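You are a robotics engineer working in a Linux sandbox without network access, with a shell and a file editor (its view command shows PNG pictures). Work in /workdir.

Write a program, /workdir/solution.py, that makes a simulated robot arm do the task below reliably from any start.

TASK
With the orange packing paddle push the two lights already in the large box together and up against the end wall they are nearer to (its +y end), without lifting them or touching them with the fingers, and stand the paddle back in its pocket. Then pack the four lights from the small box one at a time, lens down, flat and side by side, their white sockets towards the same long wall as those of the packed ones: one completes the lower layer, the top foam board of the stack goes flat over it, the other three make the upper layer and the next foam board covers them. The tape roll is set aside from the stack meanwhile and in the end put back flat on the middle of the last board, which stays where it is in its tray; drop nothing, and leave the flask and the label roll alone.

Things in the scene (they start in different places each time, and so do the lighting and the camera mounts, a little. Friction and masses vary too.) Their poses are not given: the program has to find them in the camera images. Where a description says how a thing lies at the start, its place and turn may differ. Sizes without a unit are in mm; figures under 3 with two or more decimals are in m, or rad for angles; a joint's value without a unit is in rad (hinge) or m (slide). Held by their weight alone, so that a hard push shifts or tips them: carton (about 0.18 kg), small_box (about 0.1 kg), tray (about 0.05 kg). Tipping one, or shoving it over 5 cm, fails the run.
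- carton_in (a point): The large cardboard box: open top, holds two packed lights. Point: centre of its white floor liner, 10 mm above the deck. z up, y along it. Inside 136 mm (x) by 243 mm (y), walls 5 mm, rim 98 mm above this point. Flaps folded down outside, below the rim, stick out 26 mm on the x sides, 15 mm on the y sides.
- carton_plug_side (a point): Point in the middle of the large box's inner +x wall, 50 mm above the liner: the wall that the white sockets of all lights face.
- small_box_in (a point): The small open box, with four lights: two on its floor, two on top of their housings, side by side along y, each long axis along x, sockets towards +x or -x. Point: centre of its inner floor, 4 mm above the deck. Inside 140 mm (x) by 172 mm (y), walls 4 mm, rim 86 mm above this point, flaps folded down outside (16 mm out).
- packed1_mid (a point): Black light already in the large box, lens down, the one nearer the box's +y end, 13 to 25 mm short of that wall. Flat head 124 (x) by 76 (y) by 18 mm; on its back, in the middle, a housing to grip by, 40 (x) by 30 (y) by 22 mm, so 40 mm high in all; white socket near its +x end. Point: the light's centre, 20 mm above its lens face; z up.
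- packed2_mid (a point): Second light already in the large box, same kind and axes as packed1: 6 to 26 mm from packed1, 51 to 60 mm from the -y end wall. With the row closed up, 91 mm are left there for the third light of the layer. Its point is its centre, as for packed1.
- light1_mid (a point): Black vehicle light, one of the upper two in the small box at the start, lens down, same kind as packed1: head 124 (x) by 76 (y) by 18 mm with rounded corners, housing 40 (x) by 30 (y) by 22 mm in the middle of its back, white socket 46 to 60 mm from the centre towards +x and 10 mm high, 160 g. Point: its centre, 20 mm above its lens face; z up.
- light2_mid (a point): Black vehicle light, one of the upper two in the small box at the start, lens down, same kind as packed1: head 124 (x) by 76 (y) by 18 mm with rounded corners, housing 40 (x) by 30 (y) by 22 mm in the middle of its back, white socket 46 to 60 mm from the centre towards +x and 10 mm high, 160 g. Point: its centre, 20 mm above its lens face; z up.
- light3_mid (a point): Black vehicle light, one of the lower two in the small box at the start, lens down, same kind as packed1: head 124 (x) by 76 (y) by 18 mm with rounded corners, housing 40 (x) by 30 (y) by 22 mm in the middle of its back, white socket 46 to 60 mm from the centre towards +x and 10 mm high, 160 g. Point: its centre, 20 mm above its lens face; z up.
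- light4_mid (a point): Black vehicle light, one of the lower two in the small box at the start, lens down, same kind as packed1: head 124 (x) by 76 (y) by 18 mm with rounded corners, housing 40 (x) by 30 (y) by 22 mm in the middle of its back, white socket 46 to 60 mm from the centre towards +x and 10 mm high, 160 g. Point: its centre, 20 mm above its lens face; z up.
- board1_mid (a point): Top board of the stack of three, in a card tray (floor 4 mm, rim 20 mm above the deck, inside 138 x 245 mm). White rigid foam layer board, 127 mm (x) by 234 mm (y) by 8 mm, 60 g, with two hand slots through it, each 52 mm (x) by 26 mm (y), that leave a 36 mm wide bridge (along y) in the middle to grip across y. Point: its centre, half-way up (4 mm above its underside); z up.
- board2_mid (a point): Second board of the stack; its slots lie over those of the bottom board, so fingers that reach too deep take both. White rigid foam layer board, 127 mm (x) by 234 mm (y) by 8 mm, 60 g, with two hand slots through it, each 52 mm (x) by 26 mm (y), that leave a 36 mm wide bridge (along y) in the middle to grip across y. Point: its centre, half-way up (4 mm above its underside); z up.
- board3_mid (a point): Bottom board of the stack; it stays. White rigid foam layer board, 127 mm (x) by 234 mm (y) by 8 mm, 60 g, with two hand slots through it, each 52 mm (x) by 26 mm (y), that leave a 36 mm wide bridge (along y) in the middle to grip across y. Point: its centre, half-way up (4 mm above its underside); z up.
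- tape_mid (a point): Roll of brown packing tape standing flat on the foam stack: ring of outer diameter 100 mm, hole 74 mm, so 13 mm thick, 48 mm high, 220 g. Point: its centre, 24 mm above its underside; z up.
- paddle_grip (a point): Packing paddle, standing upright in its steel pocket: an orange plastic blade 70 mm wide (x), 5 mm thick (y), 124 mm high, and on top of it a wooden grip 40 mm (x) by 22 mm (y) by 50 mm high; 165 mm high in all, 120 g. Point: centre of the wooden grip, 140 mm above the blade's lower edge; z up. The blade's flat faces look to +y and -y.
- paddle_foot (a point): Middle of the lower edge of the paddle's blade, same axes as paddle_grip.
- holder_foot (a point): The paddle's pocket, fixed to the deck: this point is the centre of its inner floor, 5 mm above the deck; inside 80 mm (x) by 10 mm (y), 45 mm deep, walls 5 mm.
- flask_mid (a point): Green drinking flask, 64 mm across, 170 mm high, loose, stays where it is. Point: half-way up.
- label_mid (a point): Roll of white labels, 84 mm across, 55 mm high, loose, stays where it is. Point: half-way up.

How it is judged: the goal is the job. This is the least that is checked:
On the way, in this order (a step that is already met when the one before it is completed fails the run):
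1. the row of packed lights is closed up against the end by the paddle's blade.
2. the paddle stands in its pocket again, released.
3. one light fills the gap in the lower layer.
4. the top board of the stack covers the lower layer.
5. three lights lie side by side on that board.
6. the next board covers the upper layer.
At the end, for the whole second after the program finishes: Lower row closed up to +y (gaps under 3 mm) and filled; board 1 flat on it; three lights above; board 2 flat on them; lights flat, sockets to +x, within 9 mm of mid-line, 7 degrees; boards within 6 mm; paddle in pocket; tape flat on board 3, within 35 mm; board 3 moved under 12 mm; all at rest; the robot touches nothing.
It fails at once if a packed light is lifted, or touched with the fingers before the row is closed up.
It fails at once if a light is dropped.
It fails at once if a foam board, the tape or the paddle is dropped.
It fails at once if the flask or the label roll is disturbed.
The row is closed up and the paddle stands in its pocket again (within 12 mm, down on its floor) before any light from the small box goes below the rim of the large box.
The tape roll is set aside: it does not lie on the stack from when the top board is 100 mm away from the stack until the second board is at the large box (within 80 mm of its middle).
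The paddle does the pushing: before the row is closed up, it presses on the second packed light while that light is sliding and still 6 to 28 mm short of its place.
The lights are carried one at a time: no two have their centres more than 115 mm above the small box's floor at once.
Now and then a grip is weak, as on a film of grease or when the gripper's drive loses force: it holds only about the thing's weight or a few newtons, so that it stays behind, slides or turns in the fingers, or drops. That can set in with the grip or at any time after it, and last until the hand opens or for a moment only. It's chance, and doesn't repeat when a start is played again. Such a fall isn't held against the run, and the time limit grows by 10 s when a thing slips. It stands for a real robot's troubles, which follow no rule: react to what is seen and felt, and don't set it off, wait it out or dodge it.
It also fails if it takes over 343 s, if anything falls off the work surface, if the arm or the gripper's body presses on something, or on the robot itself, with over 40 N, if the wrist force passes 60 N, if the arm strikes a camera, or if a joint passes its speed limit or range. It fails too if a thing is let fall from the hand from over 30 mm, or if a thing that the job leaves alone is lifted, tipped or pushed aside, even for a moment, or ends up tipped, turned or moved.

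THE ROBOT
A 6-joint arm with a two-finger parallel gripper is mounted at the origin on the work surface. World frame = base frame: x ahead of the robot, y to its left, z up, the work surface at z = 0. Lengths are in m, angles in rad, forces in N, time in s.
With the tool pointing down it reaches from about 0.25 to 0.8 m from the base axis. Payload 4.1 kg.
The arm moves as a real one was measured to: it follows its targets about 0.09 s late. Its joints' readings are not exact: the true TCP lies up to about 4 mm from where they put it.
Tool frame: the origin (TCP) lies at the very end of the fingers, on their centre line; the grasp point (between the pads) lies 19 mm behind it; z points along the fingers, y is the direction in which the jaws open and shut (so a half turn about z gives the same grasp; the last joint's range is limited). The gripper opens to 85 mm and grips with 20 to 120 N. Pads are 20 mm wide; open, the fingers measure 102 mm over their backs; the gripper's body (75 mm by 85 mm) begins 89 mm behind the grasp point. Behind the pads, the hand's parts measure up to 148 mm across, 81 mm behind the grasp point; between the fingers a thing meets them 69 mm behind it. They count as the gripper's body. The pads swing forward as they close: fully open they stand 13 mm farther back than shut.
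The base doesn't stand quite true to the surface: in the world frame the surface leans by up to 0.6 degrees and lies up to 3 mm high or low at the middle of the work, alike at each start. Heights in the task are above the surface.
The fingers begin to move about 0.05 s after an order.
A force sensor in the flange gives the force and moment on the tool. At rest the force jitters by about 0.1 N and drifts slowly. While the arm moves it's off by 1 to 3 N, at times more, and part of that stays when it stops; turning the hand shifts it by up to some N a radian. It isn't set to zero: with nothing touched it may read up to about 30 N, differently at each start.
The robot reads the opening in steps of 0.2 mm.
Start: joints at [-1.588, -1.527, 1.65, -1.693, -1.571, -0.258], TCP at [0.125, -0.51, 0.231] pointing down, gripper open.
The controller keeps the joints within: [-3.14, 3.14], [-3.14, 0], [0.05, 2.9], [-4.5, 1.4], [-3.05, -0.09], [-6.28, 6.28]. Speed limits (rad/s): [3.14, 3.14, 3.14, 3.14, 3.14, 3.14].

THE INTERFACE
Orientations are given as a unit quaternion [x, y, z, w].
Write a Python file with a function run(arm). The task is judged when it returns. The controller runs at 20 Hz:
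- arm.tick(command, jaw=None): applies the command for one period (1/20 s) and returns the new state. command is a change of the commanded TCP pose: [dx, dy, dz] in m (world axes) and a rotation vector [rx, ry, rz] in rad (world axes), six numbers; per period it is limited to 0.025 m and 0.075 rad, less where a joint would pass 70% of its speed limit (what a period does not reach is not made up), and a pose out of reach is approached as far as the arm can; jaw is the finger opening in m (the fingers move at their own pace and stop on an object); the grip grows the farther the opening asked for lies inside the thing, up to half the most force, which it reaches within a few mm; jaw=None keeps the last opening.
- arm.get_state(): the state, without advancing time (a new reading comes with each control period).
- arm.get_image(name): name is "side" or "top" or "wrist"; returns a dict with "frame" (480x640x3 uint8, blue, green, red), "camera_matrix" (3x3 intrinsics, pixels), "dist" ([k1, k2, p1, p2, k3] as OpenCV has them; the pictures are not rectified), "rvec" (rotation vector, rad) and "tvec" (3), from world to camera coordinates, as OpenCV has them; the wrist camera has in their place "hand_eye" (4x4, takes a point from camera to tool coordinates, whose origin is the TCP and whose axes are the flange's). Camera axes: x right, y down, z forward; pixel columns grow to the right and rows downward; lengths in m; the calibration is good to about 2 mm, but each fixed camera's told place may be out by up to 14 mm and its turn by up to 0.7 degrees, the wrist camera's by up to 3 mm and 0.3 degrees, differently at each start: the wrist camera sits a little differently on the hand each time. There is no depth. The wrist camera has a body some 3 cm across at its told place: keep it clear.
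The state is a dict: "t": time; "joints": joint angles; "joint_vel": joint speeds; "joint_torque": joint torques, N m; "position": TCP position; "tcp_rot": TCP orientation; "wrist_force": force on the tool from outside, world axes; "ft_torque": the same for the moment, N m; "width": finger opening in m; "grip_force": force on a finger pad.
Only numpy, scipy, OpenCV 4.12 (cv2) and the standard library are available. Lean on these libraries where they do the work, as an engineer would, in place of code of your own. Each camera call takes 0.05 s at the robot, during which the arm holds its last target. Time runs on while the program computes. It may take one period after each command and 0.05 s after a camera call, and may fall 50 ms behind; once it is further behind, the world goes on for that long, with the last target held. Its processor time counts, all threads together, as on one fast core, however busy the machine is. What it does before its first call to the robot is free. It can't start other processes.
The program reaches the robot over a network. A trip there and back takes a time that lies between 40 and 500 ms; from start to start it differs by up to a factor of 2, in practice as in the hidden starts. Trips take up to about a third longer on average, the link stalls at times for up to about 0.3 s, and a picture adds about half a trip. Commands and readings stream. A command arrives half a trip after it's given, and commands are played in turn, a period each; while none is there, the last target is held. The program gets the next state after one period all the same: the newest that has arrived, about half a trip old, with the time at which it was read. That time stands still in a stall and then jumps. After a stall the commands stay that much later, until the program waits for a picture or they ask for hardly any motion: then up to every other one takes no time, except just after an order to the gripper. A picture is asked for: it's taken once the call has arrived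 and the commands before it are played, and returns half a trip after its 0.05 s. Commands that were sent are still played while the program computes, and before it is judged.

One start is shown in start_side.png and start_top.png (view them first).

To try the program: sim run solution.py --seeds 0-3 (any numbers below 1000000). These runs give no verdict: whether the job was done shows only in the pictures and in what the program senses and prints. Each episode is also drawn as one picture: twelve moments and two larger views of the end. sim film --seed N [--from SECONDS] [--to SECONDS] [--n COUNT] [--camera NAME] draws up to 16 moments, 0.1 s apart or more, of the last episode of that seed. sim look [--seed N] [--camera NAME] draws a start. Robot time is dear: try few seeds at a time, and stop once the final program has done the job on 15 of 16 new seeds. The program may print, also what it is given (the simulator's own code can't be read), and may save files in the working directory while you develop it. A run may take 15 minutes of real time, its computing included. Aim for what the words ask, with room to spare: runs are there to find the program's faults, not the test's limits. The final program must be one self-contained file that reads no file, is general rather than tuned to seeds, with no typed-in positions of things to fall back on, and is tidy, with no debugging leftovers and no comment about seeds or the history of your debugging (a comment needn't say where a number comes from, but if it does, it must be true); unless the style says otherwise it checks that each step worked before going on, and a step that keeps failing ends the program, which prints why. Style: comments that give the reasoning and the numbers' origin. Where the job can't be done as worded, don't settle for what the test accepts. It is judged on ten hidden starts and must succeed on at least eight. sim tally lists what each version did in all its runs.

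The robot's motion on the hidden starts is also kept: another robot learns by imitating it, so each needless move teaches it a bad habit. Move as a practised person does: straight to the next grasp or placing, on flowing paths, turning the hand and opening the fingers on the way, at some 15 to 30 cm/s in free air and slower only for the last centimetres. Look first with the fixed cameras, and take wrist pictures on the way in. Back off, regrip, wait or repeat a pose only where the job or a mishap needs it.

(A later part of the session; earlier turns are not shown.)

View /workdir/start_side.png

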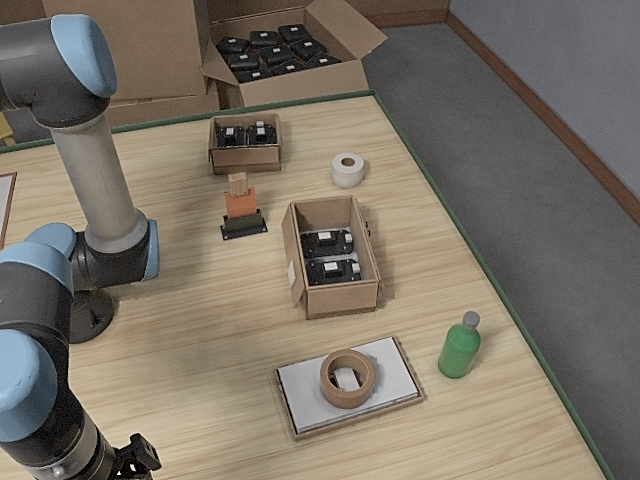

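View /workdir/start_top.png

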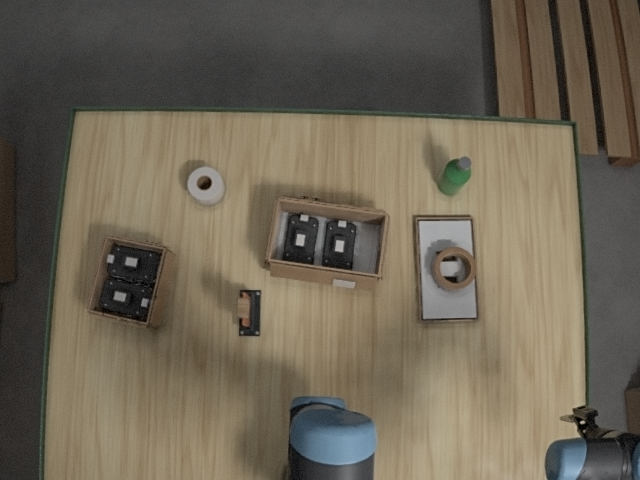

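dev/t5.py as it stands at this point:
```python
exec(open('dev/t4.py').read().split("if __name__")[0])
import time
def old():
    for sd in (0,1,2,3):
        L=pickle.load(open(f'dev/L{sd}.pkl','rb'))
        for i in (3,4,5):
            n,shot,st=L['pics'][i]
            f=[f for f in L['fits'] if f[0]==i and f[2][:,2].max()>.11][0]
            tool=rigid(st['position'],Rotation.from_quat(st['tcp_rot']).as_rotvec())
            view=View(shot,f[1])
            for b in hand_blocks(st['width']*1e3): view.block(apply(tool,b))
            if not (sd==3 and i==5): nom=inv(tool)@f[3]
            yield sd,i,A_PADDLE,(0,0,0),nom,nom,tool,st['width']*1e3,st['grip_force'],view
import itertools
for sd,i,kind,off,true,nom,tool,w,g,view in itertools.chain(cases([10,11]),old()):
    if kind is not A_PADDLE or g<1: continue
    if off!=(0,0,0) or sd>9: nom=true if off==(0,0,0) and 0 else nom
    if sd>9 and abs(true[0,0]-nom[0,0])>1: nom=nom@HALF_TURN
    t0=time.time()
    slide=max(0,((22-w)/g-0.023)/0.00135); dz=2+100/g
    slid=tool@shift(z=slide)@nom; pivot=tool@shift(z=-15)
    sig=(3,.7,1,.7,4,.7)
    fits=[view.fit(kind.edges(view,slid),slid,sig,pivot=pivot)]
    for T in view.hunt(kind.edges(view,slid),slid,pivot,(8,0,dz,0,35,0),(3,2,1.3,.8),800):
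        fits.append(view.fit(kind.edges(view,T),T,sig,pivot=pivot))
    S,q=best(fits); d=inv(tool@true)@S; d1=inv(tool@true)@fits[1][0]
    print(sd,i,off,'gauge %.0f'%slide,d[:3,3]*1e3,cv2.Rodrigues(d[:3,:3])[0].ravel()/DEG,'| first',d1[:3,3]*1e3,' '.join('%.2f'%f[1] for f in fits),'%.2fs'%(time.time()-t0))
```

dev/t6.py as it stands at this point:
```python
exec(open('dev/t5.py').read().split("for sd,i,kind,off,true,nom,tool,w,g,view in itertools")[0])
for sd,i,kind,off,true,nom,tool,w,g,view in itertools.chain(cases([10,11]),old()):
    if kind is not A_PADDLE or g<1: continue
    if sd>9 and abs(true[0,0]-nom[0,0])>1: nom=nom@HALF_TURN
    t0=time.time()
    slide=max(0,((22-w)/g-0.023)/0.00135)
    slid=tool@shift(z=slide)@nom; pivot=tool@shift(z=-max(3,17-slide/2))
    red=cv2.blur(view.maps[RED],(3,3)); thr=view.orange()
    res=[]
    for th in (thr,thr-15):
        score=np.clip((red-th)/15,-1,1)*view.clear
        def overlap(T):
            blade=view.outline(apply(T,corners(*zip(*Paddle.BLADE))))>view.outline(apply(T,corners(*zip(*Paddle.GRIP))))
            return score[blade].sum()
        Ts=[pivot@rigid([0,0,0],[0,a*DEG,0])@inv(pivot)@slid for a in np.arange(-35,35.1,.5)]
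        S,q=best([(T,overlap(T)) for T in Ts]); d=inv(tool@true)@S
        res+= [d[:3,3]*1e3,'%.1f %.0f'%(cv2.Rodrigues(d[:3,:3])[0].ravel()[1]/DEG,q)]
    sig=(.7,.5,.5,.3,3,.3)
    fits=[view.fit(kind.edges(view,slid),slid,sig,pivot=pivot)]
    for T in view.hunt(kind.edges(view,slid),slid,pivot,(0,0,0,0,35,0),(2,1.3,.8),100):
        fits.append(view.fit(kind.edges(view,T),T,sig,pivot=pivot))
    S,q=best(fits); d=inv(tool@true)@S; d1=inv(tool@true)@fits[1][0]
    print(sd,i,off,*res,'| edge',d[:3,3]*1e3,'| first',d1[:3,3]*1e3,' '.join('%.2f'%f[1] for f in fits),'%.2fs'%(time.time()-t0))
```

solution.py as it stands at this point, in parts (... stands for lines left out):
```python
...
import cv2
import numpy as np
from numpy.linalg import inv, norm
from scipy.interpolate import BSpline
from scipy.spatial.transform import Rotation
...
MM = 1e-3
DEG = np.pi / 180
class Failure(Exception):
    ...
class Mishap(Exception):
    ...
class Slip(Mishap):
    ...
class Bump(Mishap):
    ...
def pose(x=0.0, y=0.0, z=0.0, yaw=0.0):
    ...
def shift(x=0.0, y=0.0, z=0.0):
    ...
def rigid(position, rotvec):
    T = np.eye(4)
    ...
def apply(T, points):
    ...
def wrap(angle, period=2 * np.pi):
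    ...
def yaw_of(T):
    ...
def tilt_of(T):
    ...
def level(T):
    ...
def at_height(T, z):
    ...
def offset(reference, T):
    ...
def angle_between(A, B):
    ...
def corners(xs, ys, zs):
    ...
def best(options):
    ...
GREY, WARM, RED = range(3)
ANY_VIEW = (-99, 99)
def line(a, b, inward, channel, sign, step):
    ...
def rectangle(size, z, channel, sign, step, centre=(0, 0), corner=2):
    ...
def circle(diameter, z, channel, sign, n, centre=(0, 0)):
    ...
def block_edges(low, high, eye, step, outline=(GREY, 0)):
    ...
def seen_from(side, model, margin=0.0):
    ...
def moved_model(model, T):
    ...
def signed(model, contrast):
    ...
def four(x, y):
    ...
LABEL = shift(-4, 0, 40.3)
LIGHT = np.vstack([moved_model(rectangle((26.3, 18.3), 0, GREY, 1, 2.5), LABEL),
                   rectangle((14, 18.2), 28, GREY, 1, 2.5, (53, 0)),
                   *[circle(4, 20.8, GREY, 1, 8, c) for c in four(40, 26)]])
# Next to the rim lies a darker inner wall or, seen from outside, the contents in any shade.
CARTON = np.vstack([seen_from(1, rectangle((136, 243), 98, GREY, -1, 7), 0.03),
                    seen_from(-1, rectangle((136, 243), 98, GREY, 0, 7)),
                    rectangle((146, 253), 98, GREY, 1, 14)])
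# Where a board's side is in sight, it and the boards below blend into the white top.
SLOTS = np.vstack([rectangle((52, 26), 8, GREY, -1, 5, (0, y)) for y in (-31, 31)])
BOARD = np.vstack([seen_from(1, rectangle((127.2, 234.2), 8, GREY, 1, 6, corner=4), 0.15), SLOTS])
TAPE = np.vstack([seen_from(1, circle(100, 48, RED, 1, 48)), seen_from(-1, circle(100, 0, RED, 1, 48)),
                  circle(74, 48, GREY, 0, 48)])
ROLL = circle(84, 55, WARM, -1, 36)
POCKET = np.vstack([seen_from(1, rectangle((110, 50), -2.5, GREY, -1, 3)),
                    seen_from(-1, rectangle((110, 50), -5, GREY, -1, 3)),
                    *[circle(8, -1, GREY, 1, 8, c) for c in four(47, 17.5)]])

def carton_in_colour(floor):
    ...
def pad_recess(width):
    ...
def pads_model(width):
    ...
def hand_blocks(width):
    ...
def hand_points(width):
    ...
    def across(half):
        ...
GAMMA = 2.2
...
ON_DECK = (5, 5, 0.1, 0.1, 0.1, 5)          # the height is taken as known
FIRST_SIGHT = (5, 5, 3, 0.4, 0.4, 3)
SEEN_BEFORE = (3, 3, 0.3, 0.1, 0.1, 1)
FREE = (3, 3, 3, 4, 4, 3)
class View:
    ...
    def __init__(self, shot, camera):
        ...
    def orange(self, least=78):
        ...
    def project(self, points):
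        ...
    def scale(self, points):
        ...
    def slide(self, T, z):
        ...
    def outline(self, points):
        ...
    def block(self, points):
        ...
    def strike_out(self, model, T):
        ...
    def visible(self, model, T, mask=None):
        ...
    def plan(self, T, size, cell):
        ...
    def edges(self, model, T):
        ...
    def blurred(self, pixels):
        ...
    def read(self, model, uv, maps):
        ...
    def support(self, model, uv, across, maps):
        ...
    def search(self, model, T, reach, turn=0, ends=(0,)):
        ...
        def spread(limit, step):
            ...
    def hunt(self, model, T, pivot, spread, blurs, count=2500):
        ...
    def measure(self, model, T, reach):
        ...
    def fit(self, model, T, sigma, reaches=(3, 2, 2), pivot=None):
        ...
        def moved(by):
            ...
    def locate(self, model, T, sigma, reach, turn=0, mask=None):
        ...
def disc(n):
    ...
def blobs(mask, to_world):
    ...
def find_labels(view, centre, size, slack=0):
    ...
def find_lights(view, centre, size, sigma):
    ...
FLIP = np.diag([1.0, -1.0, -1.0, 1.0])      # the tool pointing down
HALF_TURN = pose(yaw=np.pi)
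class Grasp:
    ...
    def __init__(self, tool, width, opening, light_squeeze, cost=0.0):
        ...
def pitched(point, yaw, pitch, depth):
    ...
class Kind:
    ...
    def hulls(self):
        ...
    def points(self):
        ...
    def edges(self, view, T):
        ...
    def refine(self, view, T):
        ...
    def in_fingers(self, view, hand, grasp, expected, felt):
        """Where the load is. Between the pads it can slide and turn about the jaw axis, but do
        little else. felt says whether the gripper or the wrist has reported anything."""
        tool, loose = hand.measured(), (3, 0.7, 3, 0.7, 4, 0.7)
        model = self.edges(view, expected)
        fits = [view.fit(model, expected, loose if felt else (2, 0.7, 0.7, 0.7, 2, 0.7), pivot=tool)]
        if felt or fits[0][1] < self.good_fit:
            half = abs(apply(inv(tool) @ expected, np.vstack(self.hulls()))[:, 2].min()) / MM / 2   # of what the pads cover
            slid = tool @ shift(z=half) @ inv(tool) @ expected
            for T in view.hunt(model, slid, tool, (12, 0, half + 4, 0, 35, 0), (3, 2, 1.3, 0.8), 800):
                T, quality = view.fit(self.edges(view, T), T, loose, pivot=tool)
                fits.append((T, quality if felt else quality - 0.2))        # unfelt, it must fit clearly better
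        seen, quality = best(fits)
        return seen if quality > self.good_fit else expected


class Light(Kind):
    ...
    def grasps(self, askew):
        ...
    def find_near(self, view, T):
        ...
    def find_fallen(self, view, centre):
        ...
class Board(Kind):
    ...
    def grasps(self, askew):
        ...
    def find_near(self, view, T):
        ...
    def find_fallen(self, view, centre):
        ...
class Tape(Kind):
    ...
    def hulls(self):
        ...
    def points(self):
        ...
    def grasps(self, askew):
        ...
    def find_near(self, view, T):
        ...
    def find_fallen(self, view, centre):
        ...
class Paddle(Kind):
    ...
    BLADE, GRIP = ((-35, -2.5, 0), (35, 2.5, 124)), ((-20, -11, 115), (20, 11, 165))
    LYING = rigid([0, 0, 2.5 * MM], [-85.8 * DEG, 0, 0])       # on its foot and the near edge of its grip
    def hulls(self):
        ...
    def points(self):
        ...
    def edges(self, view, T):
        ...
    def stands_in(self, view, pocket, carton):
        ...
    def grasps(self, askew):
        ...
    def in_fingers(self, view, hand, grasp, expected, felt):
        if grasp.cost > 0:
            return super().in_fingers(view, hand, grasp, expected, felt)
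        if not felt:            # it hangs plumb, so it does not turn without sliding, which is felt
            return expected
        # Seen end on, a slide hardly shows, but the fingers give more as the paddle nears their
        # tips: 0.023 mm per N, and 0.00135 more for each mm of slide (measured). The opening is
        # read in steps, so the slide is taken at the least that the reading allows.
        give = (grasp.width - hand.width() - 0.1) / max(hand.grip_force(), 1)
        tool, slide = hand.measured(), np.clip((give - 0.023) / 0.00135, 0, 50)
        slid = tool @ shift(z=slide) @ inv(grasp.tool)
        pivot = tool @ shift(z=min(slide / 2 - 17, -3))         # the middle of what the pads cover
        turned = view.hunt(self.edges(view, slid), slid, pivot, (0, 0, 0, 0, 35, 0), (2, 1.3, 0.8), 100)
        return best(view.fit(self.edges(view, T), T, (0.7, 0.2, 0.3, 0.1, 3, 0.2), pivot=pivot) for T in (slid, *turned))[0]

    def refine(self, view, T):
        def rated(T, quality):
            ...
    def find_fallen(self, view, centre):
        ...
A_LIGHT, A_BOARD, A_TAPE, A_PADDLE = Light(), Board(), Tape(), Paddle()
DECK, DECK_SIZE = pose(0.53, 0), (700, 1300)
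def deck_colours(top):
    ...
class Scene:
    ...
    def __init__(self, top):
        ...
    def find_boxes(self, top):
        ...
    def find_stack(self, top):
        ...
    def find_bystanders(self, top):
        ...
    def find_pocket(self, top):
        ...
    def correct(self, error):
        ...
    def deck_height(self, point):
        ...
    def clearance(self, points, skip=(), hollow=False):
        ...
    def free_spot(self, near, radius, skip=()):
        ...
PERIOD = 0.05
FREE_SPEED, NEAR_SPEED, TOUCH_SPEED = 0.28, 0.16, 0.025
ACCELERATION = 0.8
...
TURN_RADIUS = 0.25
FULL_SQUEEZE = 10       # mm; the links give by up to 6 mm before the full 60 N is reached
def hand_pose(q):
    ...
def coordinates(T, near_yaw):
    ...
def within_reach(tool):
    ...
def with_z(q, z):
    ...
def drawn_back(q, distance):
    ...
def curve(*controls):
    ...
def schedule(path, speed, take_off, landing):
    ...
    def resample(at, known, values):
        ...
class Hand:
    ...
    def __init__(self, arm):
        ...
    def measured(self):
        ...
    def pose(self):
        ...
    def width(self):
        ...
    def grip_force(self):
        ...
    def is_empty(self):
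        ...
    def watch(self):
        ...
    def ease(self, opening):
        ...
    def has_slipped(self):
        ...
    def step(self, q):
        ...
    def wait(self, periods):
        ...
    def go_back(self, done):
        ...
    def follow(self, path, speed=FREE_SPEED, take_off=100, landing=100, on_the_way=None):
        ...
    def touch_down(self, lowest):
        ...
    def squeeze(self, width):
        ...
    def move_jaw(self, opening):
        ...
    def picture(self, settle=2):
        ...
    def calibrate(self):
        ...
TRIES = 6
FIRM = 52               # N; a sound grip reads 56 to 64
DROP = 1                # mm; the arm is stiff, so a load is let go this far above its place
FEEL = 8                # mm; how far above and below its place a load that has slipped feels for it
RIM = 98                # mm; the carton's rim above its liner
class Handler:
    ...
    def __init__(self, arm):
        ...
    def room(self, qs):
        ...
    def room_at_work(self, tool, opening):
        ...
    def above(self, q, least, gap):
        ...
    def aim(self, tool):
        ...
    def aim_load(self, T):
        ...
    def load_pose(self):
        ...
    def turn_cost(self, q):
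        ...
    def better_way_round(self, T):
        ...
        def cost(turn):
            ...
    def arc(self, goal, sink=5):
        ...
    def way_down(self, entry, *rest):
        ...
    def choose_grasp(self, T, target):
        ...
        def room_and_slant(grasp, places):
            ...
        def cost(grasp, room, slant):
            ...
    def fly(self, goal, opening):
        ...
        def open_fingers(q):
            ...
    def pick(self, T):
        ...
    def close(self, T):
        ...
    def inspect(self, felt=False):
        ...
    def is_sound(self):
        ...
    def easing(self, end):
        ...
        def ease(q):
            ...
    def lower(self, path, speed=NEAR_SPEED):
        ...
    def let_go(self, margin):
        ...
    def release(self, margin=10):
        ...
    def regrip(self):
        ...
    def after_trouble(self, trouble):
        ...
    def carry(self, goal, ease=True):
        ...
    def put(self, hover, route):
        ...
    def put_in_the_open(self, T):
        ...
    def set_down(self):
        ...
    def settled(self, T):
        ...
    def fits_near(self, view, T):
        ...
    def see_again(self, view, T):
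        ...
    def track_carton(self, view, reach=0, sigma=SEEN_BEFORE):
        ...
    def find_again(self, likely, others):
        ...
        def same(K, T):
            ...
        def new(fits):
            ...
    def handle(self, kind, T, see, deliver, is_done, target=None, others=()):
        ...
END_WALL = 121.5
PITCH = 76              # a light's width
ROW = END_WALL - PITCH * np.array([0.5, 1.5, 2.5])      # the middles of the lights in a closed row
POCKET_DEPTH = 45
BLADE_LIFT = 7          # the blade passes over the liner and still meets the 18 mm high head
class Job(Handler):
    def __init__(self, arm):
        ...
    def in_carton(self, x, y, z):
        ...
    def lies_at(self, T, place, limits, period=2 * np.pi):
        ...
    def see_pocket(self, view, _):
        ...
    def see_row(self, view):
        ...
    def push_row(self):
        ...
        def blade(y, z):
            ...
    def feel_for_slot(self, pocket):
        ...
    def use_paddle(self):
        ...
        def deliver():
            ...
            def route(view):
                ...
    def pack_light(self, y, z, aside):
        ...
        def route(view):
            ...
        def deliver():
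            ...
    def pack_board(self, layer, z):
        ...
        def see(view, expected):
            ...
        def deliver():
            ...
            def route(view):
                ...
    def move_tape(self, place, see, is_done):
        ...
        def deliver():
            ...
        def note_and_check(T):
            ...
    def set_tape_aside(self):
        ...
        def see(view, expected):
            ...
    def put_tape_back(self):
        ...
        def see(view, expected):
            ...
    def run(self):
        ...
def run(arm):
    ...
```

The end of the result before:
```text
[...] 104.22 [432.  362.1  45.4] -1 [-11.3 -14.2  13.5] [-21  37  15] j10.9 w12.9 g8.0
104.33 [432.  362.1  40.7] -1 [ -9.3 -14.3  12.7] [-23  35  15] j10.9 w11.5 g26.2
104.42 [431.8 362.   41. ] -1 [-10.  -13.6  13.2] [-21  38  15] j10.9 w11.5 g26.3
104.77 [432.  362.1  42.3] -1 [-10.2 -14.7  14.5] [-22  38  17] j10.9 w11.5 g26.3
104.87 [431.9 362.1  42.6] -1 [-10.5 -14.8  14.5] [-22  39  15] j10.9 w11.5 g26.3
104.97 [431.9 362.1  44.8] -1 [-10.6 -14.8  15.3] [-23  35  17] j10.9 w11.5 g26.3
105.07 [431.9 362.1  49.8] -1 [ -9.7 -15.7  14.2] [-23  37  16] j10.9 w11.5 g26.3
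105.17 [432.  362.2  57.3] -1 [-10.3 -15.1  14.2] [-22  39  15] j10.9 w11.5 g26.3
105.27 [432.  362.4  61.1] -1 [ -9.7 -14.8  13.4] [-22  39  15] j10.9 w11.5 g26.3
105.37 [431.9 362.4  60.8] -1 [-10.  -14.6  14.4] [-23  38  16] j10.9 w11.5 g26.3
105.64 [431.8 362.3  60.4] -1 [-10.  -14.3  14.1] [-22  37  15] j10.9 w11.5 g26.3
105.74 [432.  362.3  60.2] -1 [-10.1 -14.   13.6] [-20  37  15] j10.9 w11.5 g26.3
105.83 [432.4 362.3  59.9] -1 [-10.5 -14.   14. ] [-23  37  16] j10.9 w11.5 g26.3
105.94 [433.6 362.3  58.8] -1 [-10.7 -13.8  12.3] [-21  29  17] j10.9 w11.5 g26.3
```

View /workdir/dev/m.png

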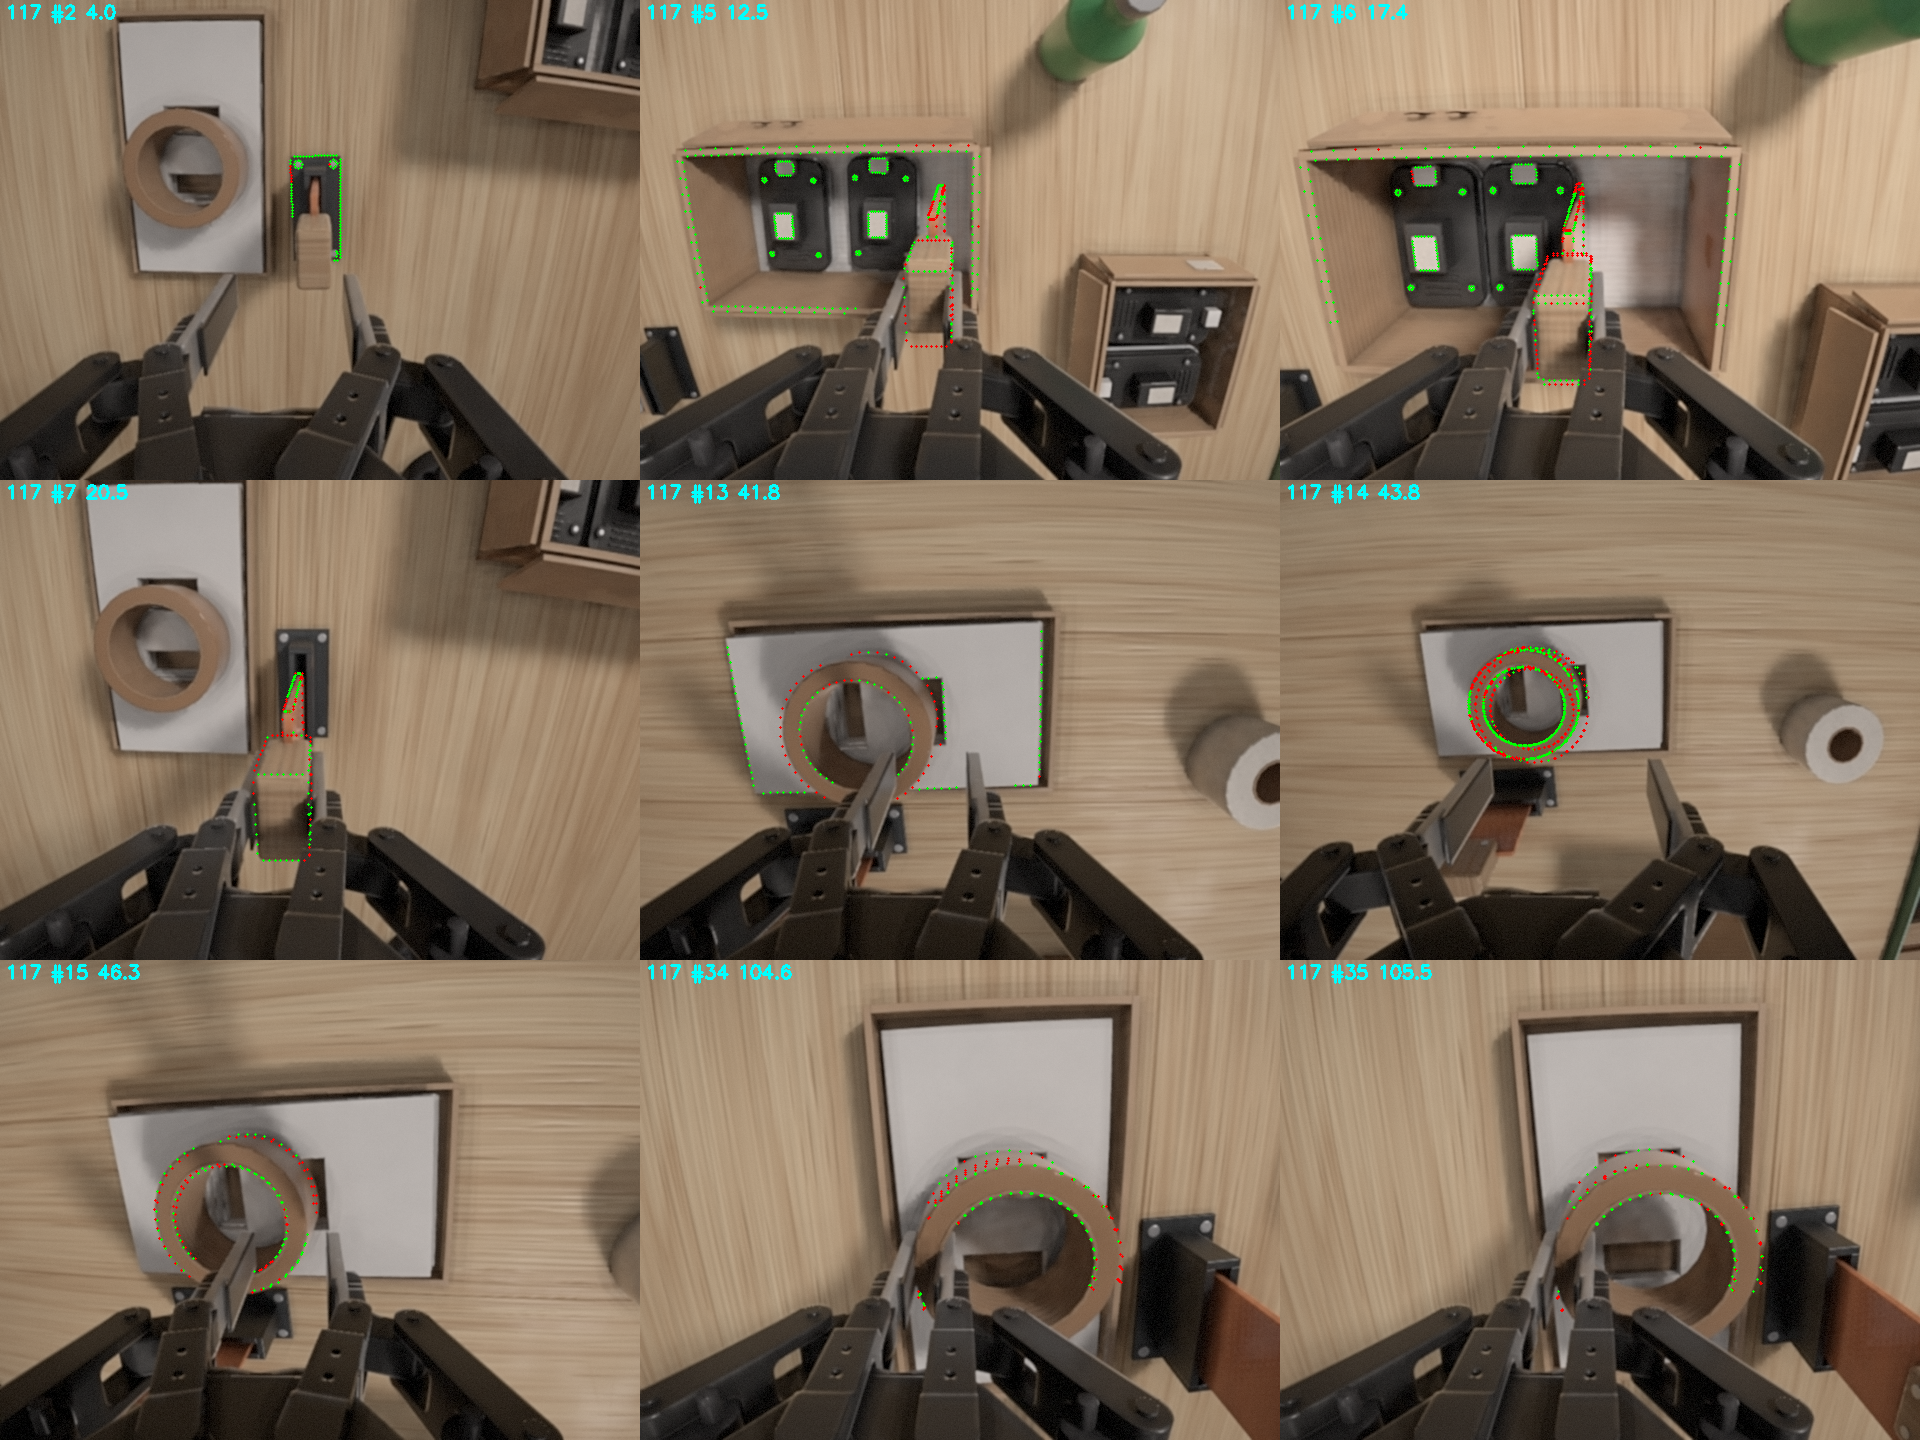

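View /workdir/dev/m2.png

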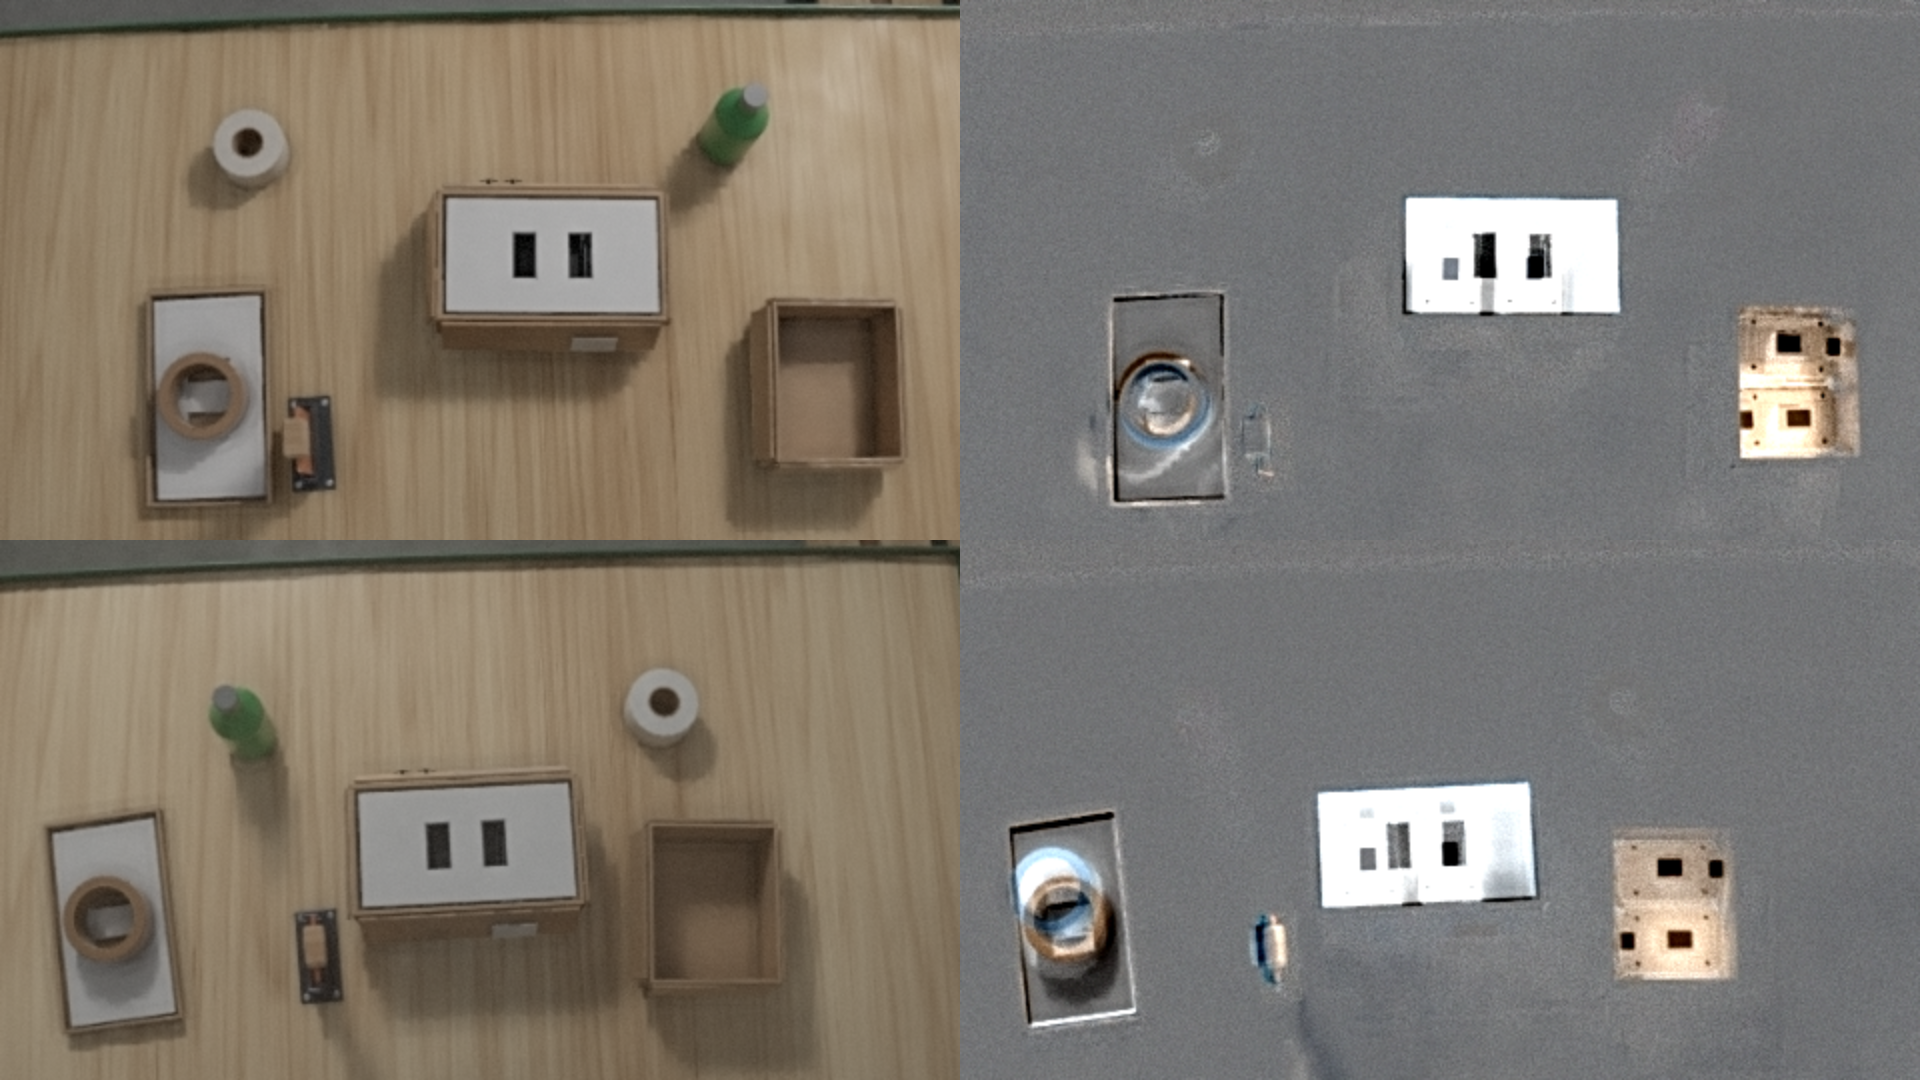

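```bash
cd /workdir && cat > dev/t12.py <<'E'
import sys,pickle,glob
exec(open('solution.py').read())
np.set_printoptions(precision=1,suppress=True,linewidth=200)
def M(dc,grey):
    rows=[seen_from(1, circle(dc, 48, RED, 1, 36)), seen_from(-1, circle(dc, 0, RED, 1, 36)), circle(74, 48, GREY, 0, 48)]
    if grey: rows+=[circle(100, 48, GREY, 0, 48)]
    return np.vstack(rows)
for sd in (0,1,2,3,12,13,14,15,19,21,117,121):
    L=pickle.load(open(f'dev/L{sd}.pkl','rb')); seen=set()
    for i,cam,m,T0,T,q in L['fits'][::-1]:
        if i>1 and len(m) and abs(m[:,2].max()-.048)<1e-4 and i not in seen and tilt_of(T)<5:
            seen.add(i); n,shot,st=L['pics'][i]
            if st['grip_force']>5: continue
            v=View(shot,cam); tool=rigid(st['position'],Rotation.from_quat(st['tcp_rot']).as_rotvec())
            for b in hand_blocks(st['width']*1e3): v.block(apply(tool,b))
            _,_,s,d=v.measure(m,T,4); c=m[:,9]==RED; top=m[:,2]>.04
            res=[]
            for mod in (M(100,0),M(98,0),M(99,1)):
                T2,q2=v.fit(v.visible(mod,T),T,SEEN_BEFORE); res.append('%.2f %s'%(q2,offset(T,T2)[:2]))
            print(sd,i,'z %.0f w %.0f q %.2f'%(T[2,3]*1e3,st['width']*1e3,q),'outer top %.1f bottom %.1f inner %.1f px; %.1f px/mm'%(np.median(d[c&top]),np.median(d[c&~top]) if (c&~top).any() else 0,np.median(d[~c]),v.scale([T[:3,3]+[0,0,.048]])*MM),*res)
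E
python3 dev/t12.py
cat > dev/t6.py <<'E'
exec(open('dev/t5.py').read().split("for sd,i,kind,off,true,nom,tool,w,g,view in itertools")[0])
errs=[]
for sd,i,kind,off,true,nom,tool,w,g,view in itertools.chain(cases([10,11]),old()):
    if kind is not A_PADDLE or g<1: continue
    if sd>9 and abs(true[0,0]-nom[0,0])>1: nom=nom@HALF_TURN
    slide=np.clip(((22-w-.1)/g-0.023)/0.00135,0,50)
    slid=tool@shift(z=slide)@nom; pivot=tool@shift(z=-max(3,17-slide/2)); row=[]
    for sel,sig in ((lambda m:m,(0.7, 0.2, 0.3, 0.1, 3, 0.2)),(lambda m:m,(2, 0.2, 0.3, 0.1, 3, 0.2)),(lambda m:m[(abs(m[:,1])<.003)&(m[:,2]<.1245)],(0.7, 0.2, 0.3, 0.1, 3, 0.2))):
        E=lambda T: sel(kind.edges(view,T))
        Ts=view.hunt(E(slid),slid,pivot,(0,0,0,0,35,0),(2,1.3,.8),100)
        S,q=best(view.fit(E(T),T,sig,pivot=pivot) for T in (slid,*Ts)); row.append(offset(tool@true,S)[0])
    print(sd,i,off,np.array(row)); errs.append(row)
print(np.median(np.abs(errs),axis=0))
E
python3 dev/t6.py
```

```text
0 29 z 14 w 34 q 0.77 outer top -0.4 bottom 0.5 inner -0.1 px; 2.0 px/mm 0.81 [ 0. -0.] 0.79 [0.1 0.1] 0.59 [0.1 0.1]
0 28 z -0 w 38 q 0.79 outer top 1.0 bottom 0.7 inner -0.2 px; 1.5 px/mm 0.80 [ 0. -0.] 0.87 [-0.2  0.4] 0.72 [-0.1  0.3]
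0 11 z -1 w 34 q 0.80 outer top 0.8 bottom 0.2 inner 0.0 px; 2.1 px/mm 0.84 [0. 0.] 0.80 [-0. -0.] 0.74 [-0.  0.]
0 10 z 28 w 38 q 0.65 outer top 2.1 bottom 0.5 inner -0.6 px; 1.6 px/mm 0.71 [-0.  0.] 0.79 [-0.2 -0.4] 0.77 [-0.1 -0.5]
1 28 z 11 w 34 q 0.92 outer top 1.0 bottom -0.2 inner 0.0 px; 2.0 px/mm 0.88 [0. 0.] 0.89 [-0. -0.] 0.78 [-0.1 -0.1]
1 27 z 0 w 38 q 0.94 outer top 1.2 bottom 0.4 inner 0.3 px; 1.5 px/mm 0.97 [0.1 0.1] 0.97 [ 0.1 -0. ] 0.87 [0.1 0. ]
1 11 z -1 w 34 q 0.78 outer top 1.4 bottom -0.2 inner -0.2 px; 2.0 px/mm 0.80 [ 0. -0.] 0.82 [ 0.1 -0.1] 0.68 [ 0. -0.]
1 10 z 29 w 38 q 0.74 outer top 2.0 bottom 0.5 inner -0.1 px; 1.5 px/mm 0.75 [0. 0.] 0.87 [ 0.2 -0.1] 0.69 [ 0.3 -0.1]
2 30 z 11 w 34 q 0.86 outer top 1.1 bottom -0.1 inner -0.0 px; 2.0 px/mm 0.88 [0. 0.] 0.91 [0.1 0.1] 0.73 [-0.   0.1]
2 29 z -0 w 38 q 0.84 outer top 1.9 bottom 0.1 inner -0.1 px; 1.5 px/mm 0.86 [0. 0.] 0.93 [0.1 0.2] 0.74 [0.1 0.3]
2 13 z -2 w 34 q 1.00 outer top 0.8 bottom 0.0 inner -0.2 px; 2.0 px/mm 0.98 [-0.  0.] 0.95 [-0.2  0.1] 0.90 [-0.1  0.2]
2 10 z 27 w 38 q 0.88 outer top 1.3 bottom 0.4 inner 0.2 px; 1.5 px/mm 0.96 [ 0.  -0.1] 0.97 [-0.1  0.1] 0.93 [-0.1  0. ]
3 28 z 11 w 34 q 0.85 outer top 1.7 bottom -0.1 inner 0.0 px; 2.0 px/mm 0.82 [-0.  0.] 0.81 [-0.  -0.1] 0.69 [-0. -0.]
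3 27 z 0 w 38 q 0.90 outer top 1.1 bottom 0.6 inner -0.0 px; 1.5 px/mm 0.91 [0. 0.] 0.89 [ 0.  -0.2] 0.73 [-0.1 -0.1]
3 11 z -2 w 34 q 0.97 outer top 0.7 bottom 0.0 inner -0.1 px; 2.0 px/mm 0.96 [ 0. -0.] 0.91 [ 0.1 -0.1] 0.84 [ 0.1 -0.1]
3 10 z 28 w 38 q 0.69 outer top 2.0 bottom 0.5 inner 0.3 px; 1.5 px/mm 0.78 [-0. -0.] 0.85 [ 0.2 -0.1] 0.86 [ 0.1 -0.1]
12 30 z 10 w 34 q 0.97 outer top 1.1 bottom 0.0 inner -0.0 px; 2.0 px/mm 0.95 [-0. -0.] 0.93 [0.1 0.1] 0.88 [-0.   0.2]
12 29 z -0 w 38 q 0.90 outer top 1.4 bottom 0.3 inner 0.3 px; 1.5 px/mm 0.96 [-0.1 -0. ] 0.96 [-0.1  0.1] 0.94 [-0.2  0.2]
12 13 z -2 w 34 q 0.98 outer top 0.8 bottom 0.1 inner -0.1 px; 2.1 px/mm 0.98 [ 0. -0.] 0.93 [ 0.1 -0. ] 0.97 [0.1 0. ]
12 10 z 28 w 38 q 0.85 outer top 1.4 bottom 0.5 inner 0.2 px; 1.5 px/mm 0.97 [-0. -0.] 0.96 [0.1 0.1] 0.93 [-0.1 -0. ]
13 28 z 10 w 34 q 0.91 outer top 1.0 bottom -0.3 inner -0.0 px; 2.0 px/mm 0.91 [-0. -0.] 0.84 [-0.  -0.1] 0.76 [-0.1  0. ]
13 27 z -1 w 38 q 0.93 outer top 1.0 bottom 0.1 inner -0.1 px; 1.5 px/mm 0.89 [0. 0.] 0.90 [-0.1 -0. ] 0.81 [-0.1 -0.1]
13 11 z -1 w 34 q 0.94 outer top 0.9 bottom -0.1 inner -0.2 px; 2.0 px/mm 0.95 [0. 0.] 0.88 [ 0.1 -0.1] 0.78 [ 0.1 -0.2]
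13 10 z 27 w 38 q 0.88 outer top 1.0 bottom 0.5 inner 0.2 px; 1.5 px/mm 0.90 [-0.   0.1] 0.90 [ 0.1 -0.1] 0.81 [ 0.  -0.2]
14 28 z 11 w 34 q 0.95 outer top 0.8 bottom -0.1 inner -0.2 px; 2.0 px/mm 0.96 [-0.  0.] 0.86 [-0.1  0.1] 0.92 [-0.1  0.1]
14 27 z -0 w 38 q 0.92 outer top 1.1 bottom 0.7 inner -0.1 px; 1.5 px/mm 0.92 [0.2 0. ] 0.89 [0.1 0.1] 0.84 [-0.1 -0. ]
14 11 z 1 w 34 q 0.83 outer top 0.9 bottom 0.4 inner -0.1 px; 2.1 px/mm 0.84 [ 0. -0.] 0.84 [-0.   0.1] 0.71 [ 0. -0.]
14 10 z 28 w 38 q 0.77 outer top 1.2 bottom -0.2 inner 0.2 px; 1.5 px/mm 0.84 [-0. -0.] 0.86 [0.1 0. ] 0.83 [ 0.3 -0.1]
15 29 z 11 w 34 q 0.95 outer top 0.3 bottom -0.1 inner -0.0 px; 2.1 px/mm 0.93 [0. 0.] 0.91 [-0.1  0.1] 0.82 [-0.2  0.1]
15 28 z 0 w 38 q 0.90 outer top 0.8 bottom 1.1 inner 0.0 px; 1.6 px/mm 0.90 [ 0.1 -0.1] 0.88 [ 0.1 -0. ] 0.86 [0.1 0. ]
15 11 z -1 w 34 q 0.95 outer top 1.0 bottom -0.1 inner -0.1 px; 2.0 px/mm 0.95 [ 0. -0.] 0.91 [-0.1  0.1] 0.90 [-0.1  0.1]
15 10 z 28 w 38 q 0.69 outer top 1.8 bottom 1.2 inner 0.1 px; 1.5 px/mm 0.78 [0.3 0.1] 0.84 [0.1 0.1] 0.84 [0.4 0.2]
19 35 z 11 w 34 q 0.84 outer top 0.1 bottom -0.3 inner -0.1 px; 2.0 px/mm 0.88 [0. 0.] 0.77 [ 0.1 -0.1] 0.71 [ 0.1 -0.2]
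19 34 z -0 w 38 q 0.95 outer top 1.4 bottom 0.3 inner 0.1 px; 1.5 px/mm 0.93 [-0.   0.1] 0.92 [-0.1 -0. ] 0.87 [-0.  -0.1]
19 15 z -0 w 34 q 0.94 outer top 1.1 bottom 0.1 inner -0.1 px; 2.0 px/mm 0.93 [-0.  0.] 0.95 [ 0.2 -0.1] 0.92 [ 0.  -0.1]
19 14 z 28 w 38 q 0.89 outer top 1.4 bottom 0.6 inner 0.3 px; 1.5 px/mm 0.93 [-0.1  0.1] 0.86 [ 0.1 -0. ] 0.83 [ 0.2 -0.2]
21 32 z 13 w 34 q 0.79 outer top 1.5 bottom -1.2 inner 0.1 px; 2.1 px/mm 0.76 [-0. -0.] 0.85 [ 0.1 -0. ] 0.79 [-0.  0.]
21 31 z 1 w 38 q 0.85 outer top 1.3 bottom 0.5 inner 0.4 px; 1.5 px/mm 0.95 [-0.1  0.1] 0.97 [-0.2 -0.1] 0.88 [-0.3  0.1]
21 11 z 2 w 34 q 0.76 outer top 1.2 bottom 0.1 inner -0.1 px; 2.1 px/mm 0.82 [-0.  0.] 0.78 [-0.  -0.1] 0.70 [0.  0.1]
21 10 z 29 w 38 q 0.70 outer top 1.9 bottom -0.4 inner 0.4 px; 1.6 px/mm 0.74 [0.1 0. ] 0.89 [-0.3 -0. ] 0.72 [0.  0.1]
117 38 z 12 w 34 q 0.86 outer top 0.0 bottom -0.2 inner -0.0 px; 2.0 px/mm 0.85 [-0.  0.] 0.78 [-0.  0.] 0.74 [-0.1  0. ]
117 37 z 10 w 38 q 0.86 outer top 0.9 bottom 0.1 inner -0.2 px; 1.5 px/mm 0.81 [ 0. -0.] 0.85 [-0.   0.1] 0.91 [-0.3  0.1]
117 36 z 11 w 34 q 0.88 outer top 0.1 bottom 0.0 inner -0.1 px; 2.0 px/mm 0.83 [0. 0.] 0.80 [-0.1  0.1] 0.71 [-0.3 -0.1]
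117 33 z 2 w 38 q 0.86 outer top 1.6 bottom -0.2 inner 0.1 px; 1.5 px/mm 0.86 [ 0. -0.] 0.92 [-0.1  0.1] 0.79 [-0.2  0. ]
117 16 z 2 w 34 q 0.77 outer top 1.6 bottom -0.0 inner 0.1 px; 2.0 px/mm 0.76 [0. 0.] 0.84 [-0.1  0.1] 0.67 [-0.  0.]
117 15 z 23 w 38 q 0.79 outer top 0.5 bottom -0.7 inner -0.3 px; 1.5 px/mm 0.77 [-0.1 -0. ] 0.75 [-0.1 -0. ] 0.77 [-0.2  0.1]
117 14 z 17 w 80 q 0.83 outer top 0.4 bottom 0.0 inner -0.3 px; 1.1 px/mm 0.81 [ 0.1 -0. ] 0.81 [0.1 0. ] 0.73 [-0.1  0.1]
117 13 z 30 w 38 q 0.51 outer top 2.4 bottom 0.4 inner 0.5 px; 1.5 px/mm 0.57 [ 0.  -0.1] 0.74 [0.2 0.1] 0.63 [0.9 0.8]
121 32 z 10 w 34 q 0.95 outer top 0.8 bottom 0.1 inner -0.1 px; 2.0 px/mm 0.98 [ 0. -0.] 0.95 [-0.1 -0.1] 0.89 [-0.1 -0.1]
121 31 z -1 w 38 q 0.94 outer top 1.2 bottom 0.4 inner 0.1 px; 1.5 px/mm 0.96 [0.1 0.1] 0.94 [-0. -0.] 0.90 [-0.1  0.1]
121 14 z -2 w 34 q 0.92 outer top 0.8 bottom 0.1 inner -0.2 px; 2.0 px/mm 0.91 [-0. -0.] 0.87 [ 0.1 -0.1] 0.85 [ 0.2 -0.1]
121 11 z 27 w 38 q 0.79 outer top 1.6 bottom 0.4 inner 0.3 px; 1.5 px/mm 0.86 [-0.1  0. ] 0.89 [ 0.2 -0. ] 0.89 [0.3 0.1]
10 3 (0, 0, 0) [-1.9 -1.9  2.4]
10 4 (0, 8, 0) [3.1 3.1 2.7]
10 5 (0, 16, 0) [-2.  -2.  -1.7]
10 6 (0, 25, 0) [1.7 1.4 2.3]
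10 7 (0, 35, 0) [1.9 1.9 2.3]
11 3 (0, 0, 0) [1.7 1.8 2.1]
11 4 (0, 8, 0) [-0.8 -0.8 -0.8]
11 5 (0, 16, 0) [-1.3 -1.3  3.4]
11 6 (0, 25, 0) [2.2 2.2 2.4]
11 7 (0, 35, 0) [2.4 2.4 2.6]
11 8 (0, 44, 0) [1.2 1.3 1.7]
11 9 (0, 4, 10) [-2.9 -2.9 -3.3]
11 10 (0, 4, -10) [-1.6 -1.6  1.8]
11 11 (5, 20, 6) [-2.5 -2.5  1. ]
11 12 (-5, 20, -6) [2.4 2.4 2.1]
11 13 (0, 12, 20) [-15.2 -15.2 -11.3]
11 14 (0, 12, -20) [ 2.1 -0.4  2.1]
0 3 (0, 0, 0) [-0.6 -0.6 -0.6]
0 4 (0, 0, 0) [0.1 0.  0.6]
0 5 (0, 0, 0) [-1.3 -1.3 -1.4]
1 3 (0, 0, 0) [-1.4 -1.4 -1.3]
1 4 (0, 0, 0) [-0.5 -0.5  0. ]
1 5 (0, 0, 0) [2.2 2.1 2.1]
2 3 (0, 0, 0) [-3.7 -0.5 -0.8]
2 4 (0, 0, 0) [0.2 0.2 0.1]
2 5 (0, 0, 0) [3.2 3.2 3. ]
3 3 (0, 0, 0) [0.2 0.4 0.5]
3 4 (0, 0, 0) [ 1.   0.9 -0.3]
3 5 (0, 0, 0) [-1.  -1.  -0.8]
[1.7 1.4 1.8]
```

```bash
cd /workdir && cat > dev/e15.py <<'E'
exec(open('dev/ed.py').read())
rep('''TAPE = np.vstack([seen_from(1, circle(100, 48, RED, 1, 48))''','''# The blur of colour makes the tape's top look about 2 mm smaller than it is.
TAPE = np.vstack([seen_from(1, circle(98, 48, RED, 1, 48))''')
rep("fits.append((T, quality if felt else quality - 0.2))        # unfelt, it must fit clearly better",
    "fits.append((T, quality - (0.07 if felt else 0.2)))         # a far pose must fit clearly better")
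rep("(0.7, 0.2, 0.3, 0.1, 3, 0.2), pivot=pivot)","(2, 0.2, 0.3, 0.1, 3, 0.2), pivot=pivot)")
save()
E
python3 dev/e15.py; cat > dev/t13.py <<'E'
import sys,pickle,collections
exec(open('dev/fits.py').read().split("for sd in")[0])
Q=collections.defaultdict(list)
for sd in eval(sys.argv[1]):
    L=pickle.load(open(f'dev/L{sd}.pkl','rb')); by=collections.defaultdict(list)
    for i,cam,m,T0,T,q in L['fits']:
        if i>1 and len(m): by[i,name(m)].append((q,len(m)))
    for (i,n),qs in by.items():
        st=L['pics'][i][2]
        if st['width']>.075: continue
        Q[n,'held' if st['grip_force']>3 else 'free'].append((round(float(max(qs)[0]),2),sd,i,max(qs)[1],len(qs)))
for k in sorted(Q): print(k,len(Q[k]),sorted(Q[k])[:7])
E
python3 dev/t13.py "(0,1,2,3,12,13,14,15,17,18,19,21,27,28,29,117,121)"
```

```text
('board', 'free') 89 [(0.62, 18, 20, 116, 12), (0.74, 12, 28, 72, 2), (0.76, 1, 14, 71, 2), (0.76, 15, 27, 72, 2), (0.76, 19, 33, 72, 2), (0.77, 13, 24, 110, 1), (0.77, 19, 19, 111, 2)]
('board', 'held') 34 [(0.69, 18, 21, 59, 1), (0.69, 18, 37, 59, 1), (0.7, 17, 20, 57, 1), (0.73, 1, 25, 59, 6), (0.74, 17, 40, 57, 1), (0.75, 1, 13, 59, 1), (0.8, 121, 16, 56, 1)]
('carton', 'free') 36 [(0.89, 29, 28, 90, 1), (0.9, 3, 20, 89, 1), (0.9, 27, 31, 89, 1), (0.91, 28, 33, 89, 1), (0.92, 21, 24, 89, 1), (0.94, 1, 20, 89, 1), (0.94, 12, 9, 47, 1)]
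('carton', 'held') 107 [(0.59, 1, 25, 79, 1), (0.65, 1, 13, 79, 1), (0.71, 1, 19, 63, 1), (0.71, 18, 31, 31, 1), (0.75, 17, 40, 77, 1), (0.76, 3, 19, 63, 1), (0.76, 12, 18, 33, 1)]
('light', 'free') 144 [(0.81, 27, 35, 74, 12), (0.92, 3, 20, 61, 2), (0.92, 12, 17, 74, 1), (0.92, 14, 17, 64, 2), (0.92, 117, 26, 64, 2), (0.94, 28, 27, 64, 2), (0.95, 12, 19, 64, 2)]
('light', 'held') 113 [(0.9, 15, 8, 60, 2), (0.92, 3, 19, 64, 1), (0.93, 12, 18, 60, 1), (0.93, 12, 24, 60, 2), (0.93, 28, 5, 73, 2), (0.94, 17, 34, 64, 1), (0.94, 21, 23, 64, 1)]
('paddle', 'held') 45 [(0.41, 21, 5, 140, 1), (0.42, 15, 3, 140, 1), (0.44, 13, 5, 140, 1), (0.44, 21, 4, 140, 1), (0.46, 12, 5, 140, 1), (0.46, 15, 5, 140, 1), (0.46, 18, 5, 140, 1)]
('pocket', 'free') 17 [(0.92, 117, 2, 91, 1), (0.94, 121, 2, 97, 1), (0.97, 0, 2, 95, 1), (0.97, 12, 2, 91, 1), (0.97, 15, 2, 93, 1), (0.97, 17, 2, 87, 1), (0.97, 18, 2, 94, 1)]
('tape', 'free') 63 [(0.26, 18, 14, 73, 6), (0.51, 117, 13, 80, 1), (0.59, 29, 13, 83, 1), (0.64, 27, 11, 80, 1), (0.65, 0, 10, 83, 1), (0.69, 3, 10, 83, 1), (0.69, 15, 10, 80, 1)]
('tape', 'held') 10 [(0.78, 117, 35, 46, 6), (0.87, 117, 34, 47, 6), (0.87, 121, 12, 47, 6), (0.88, 17, 44, 48, 1), (0.89, 12, 11, 46, 6), (0.9, 17, 43, 48, 6), (0.96, 12, 12, 47, 1)]
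```

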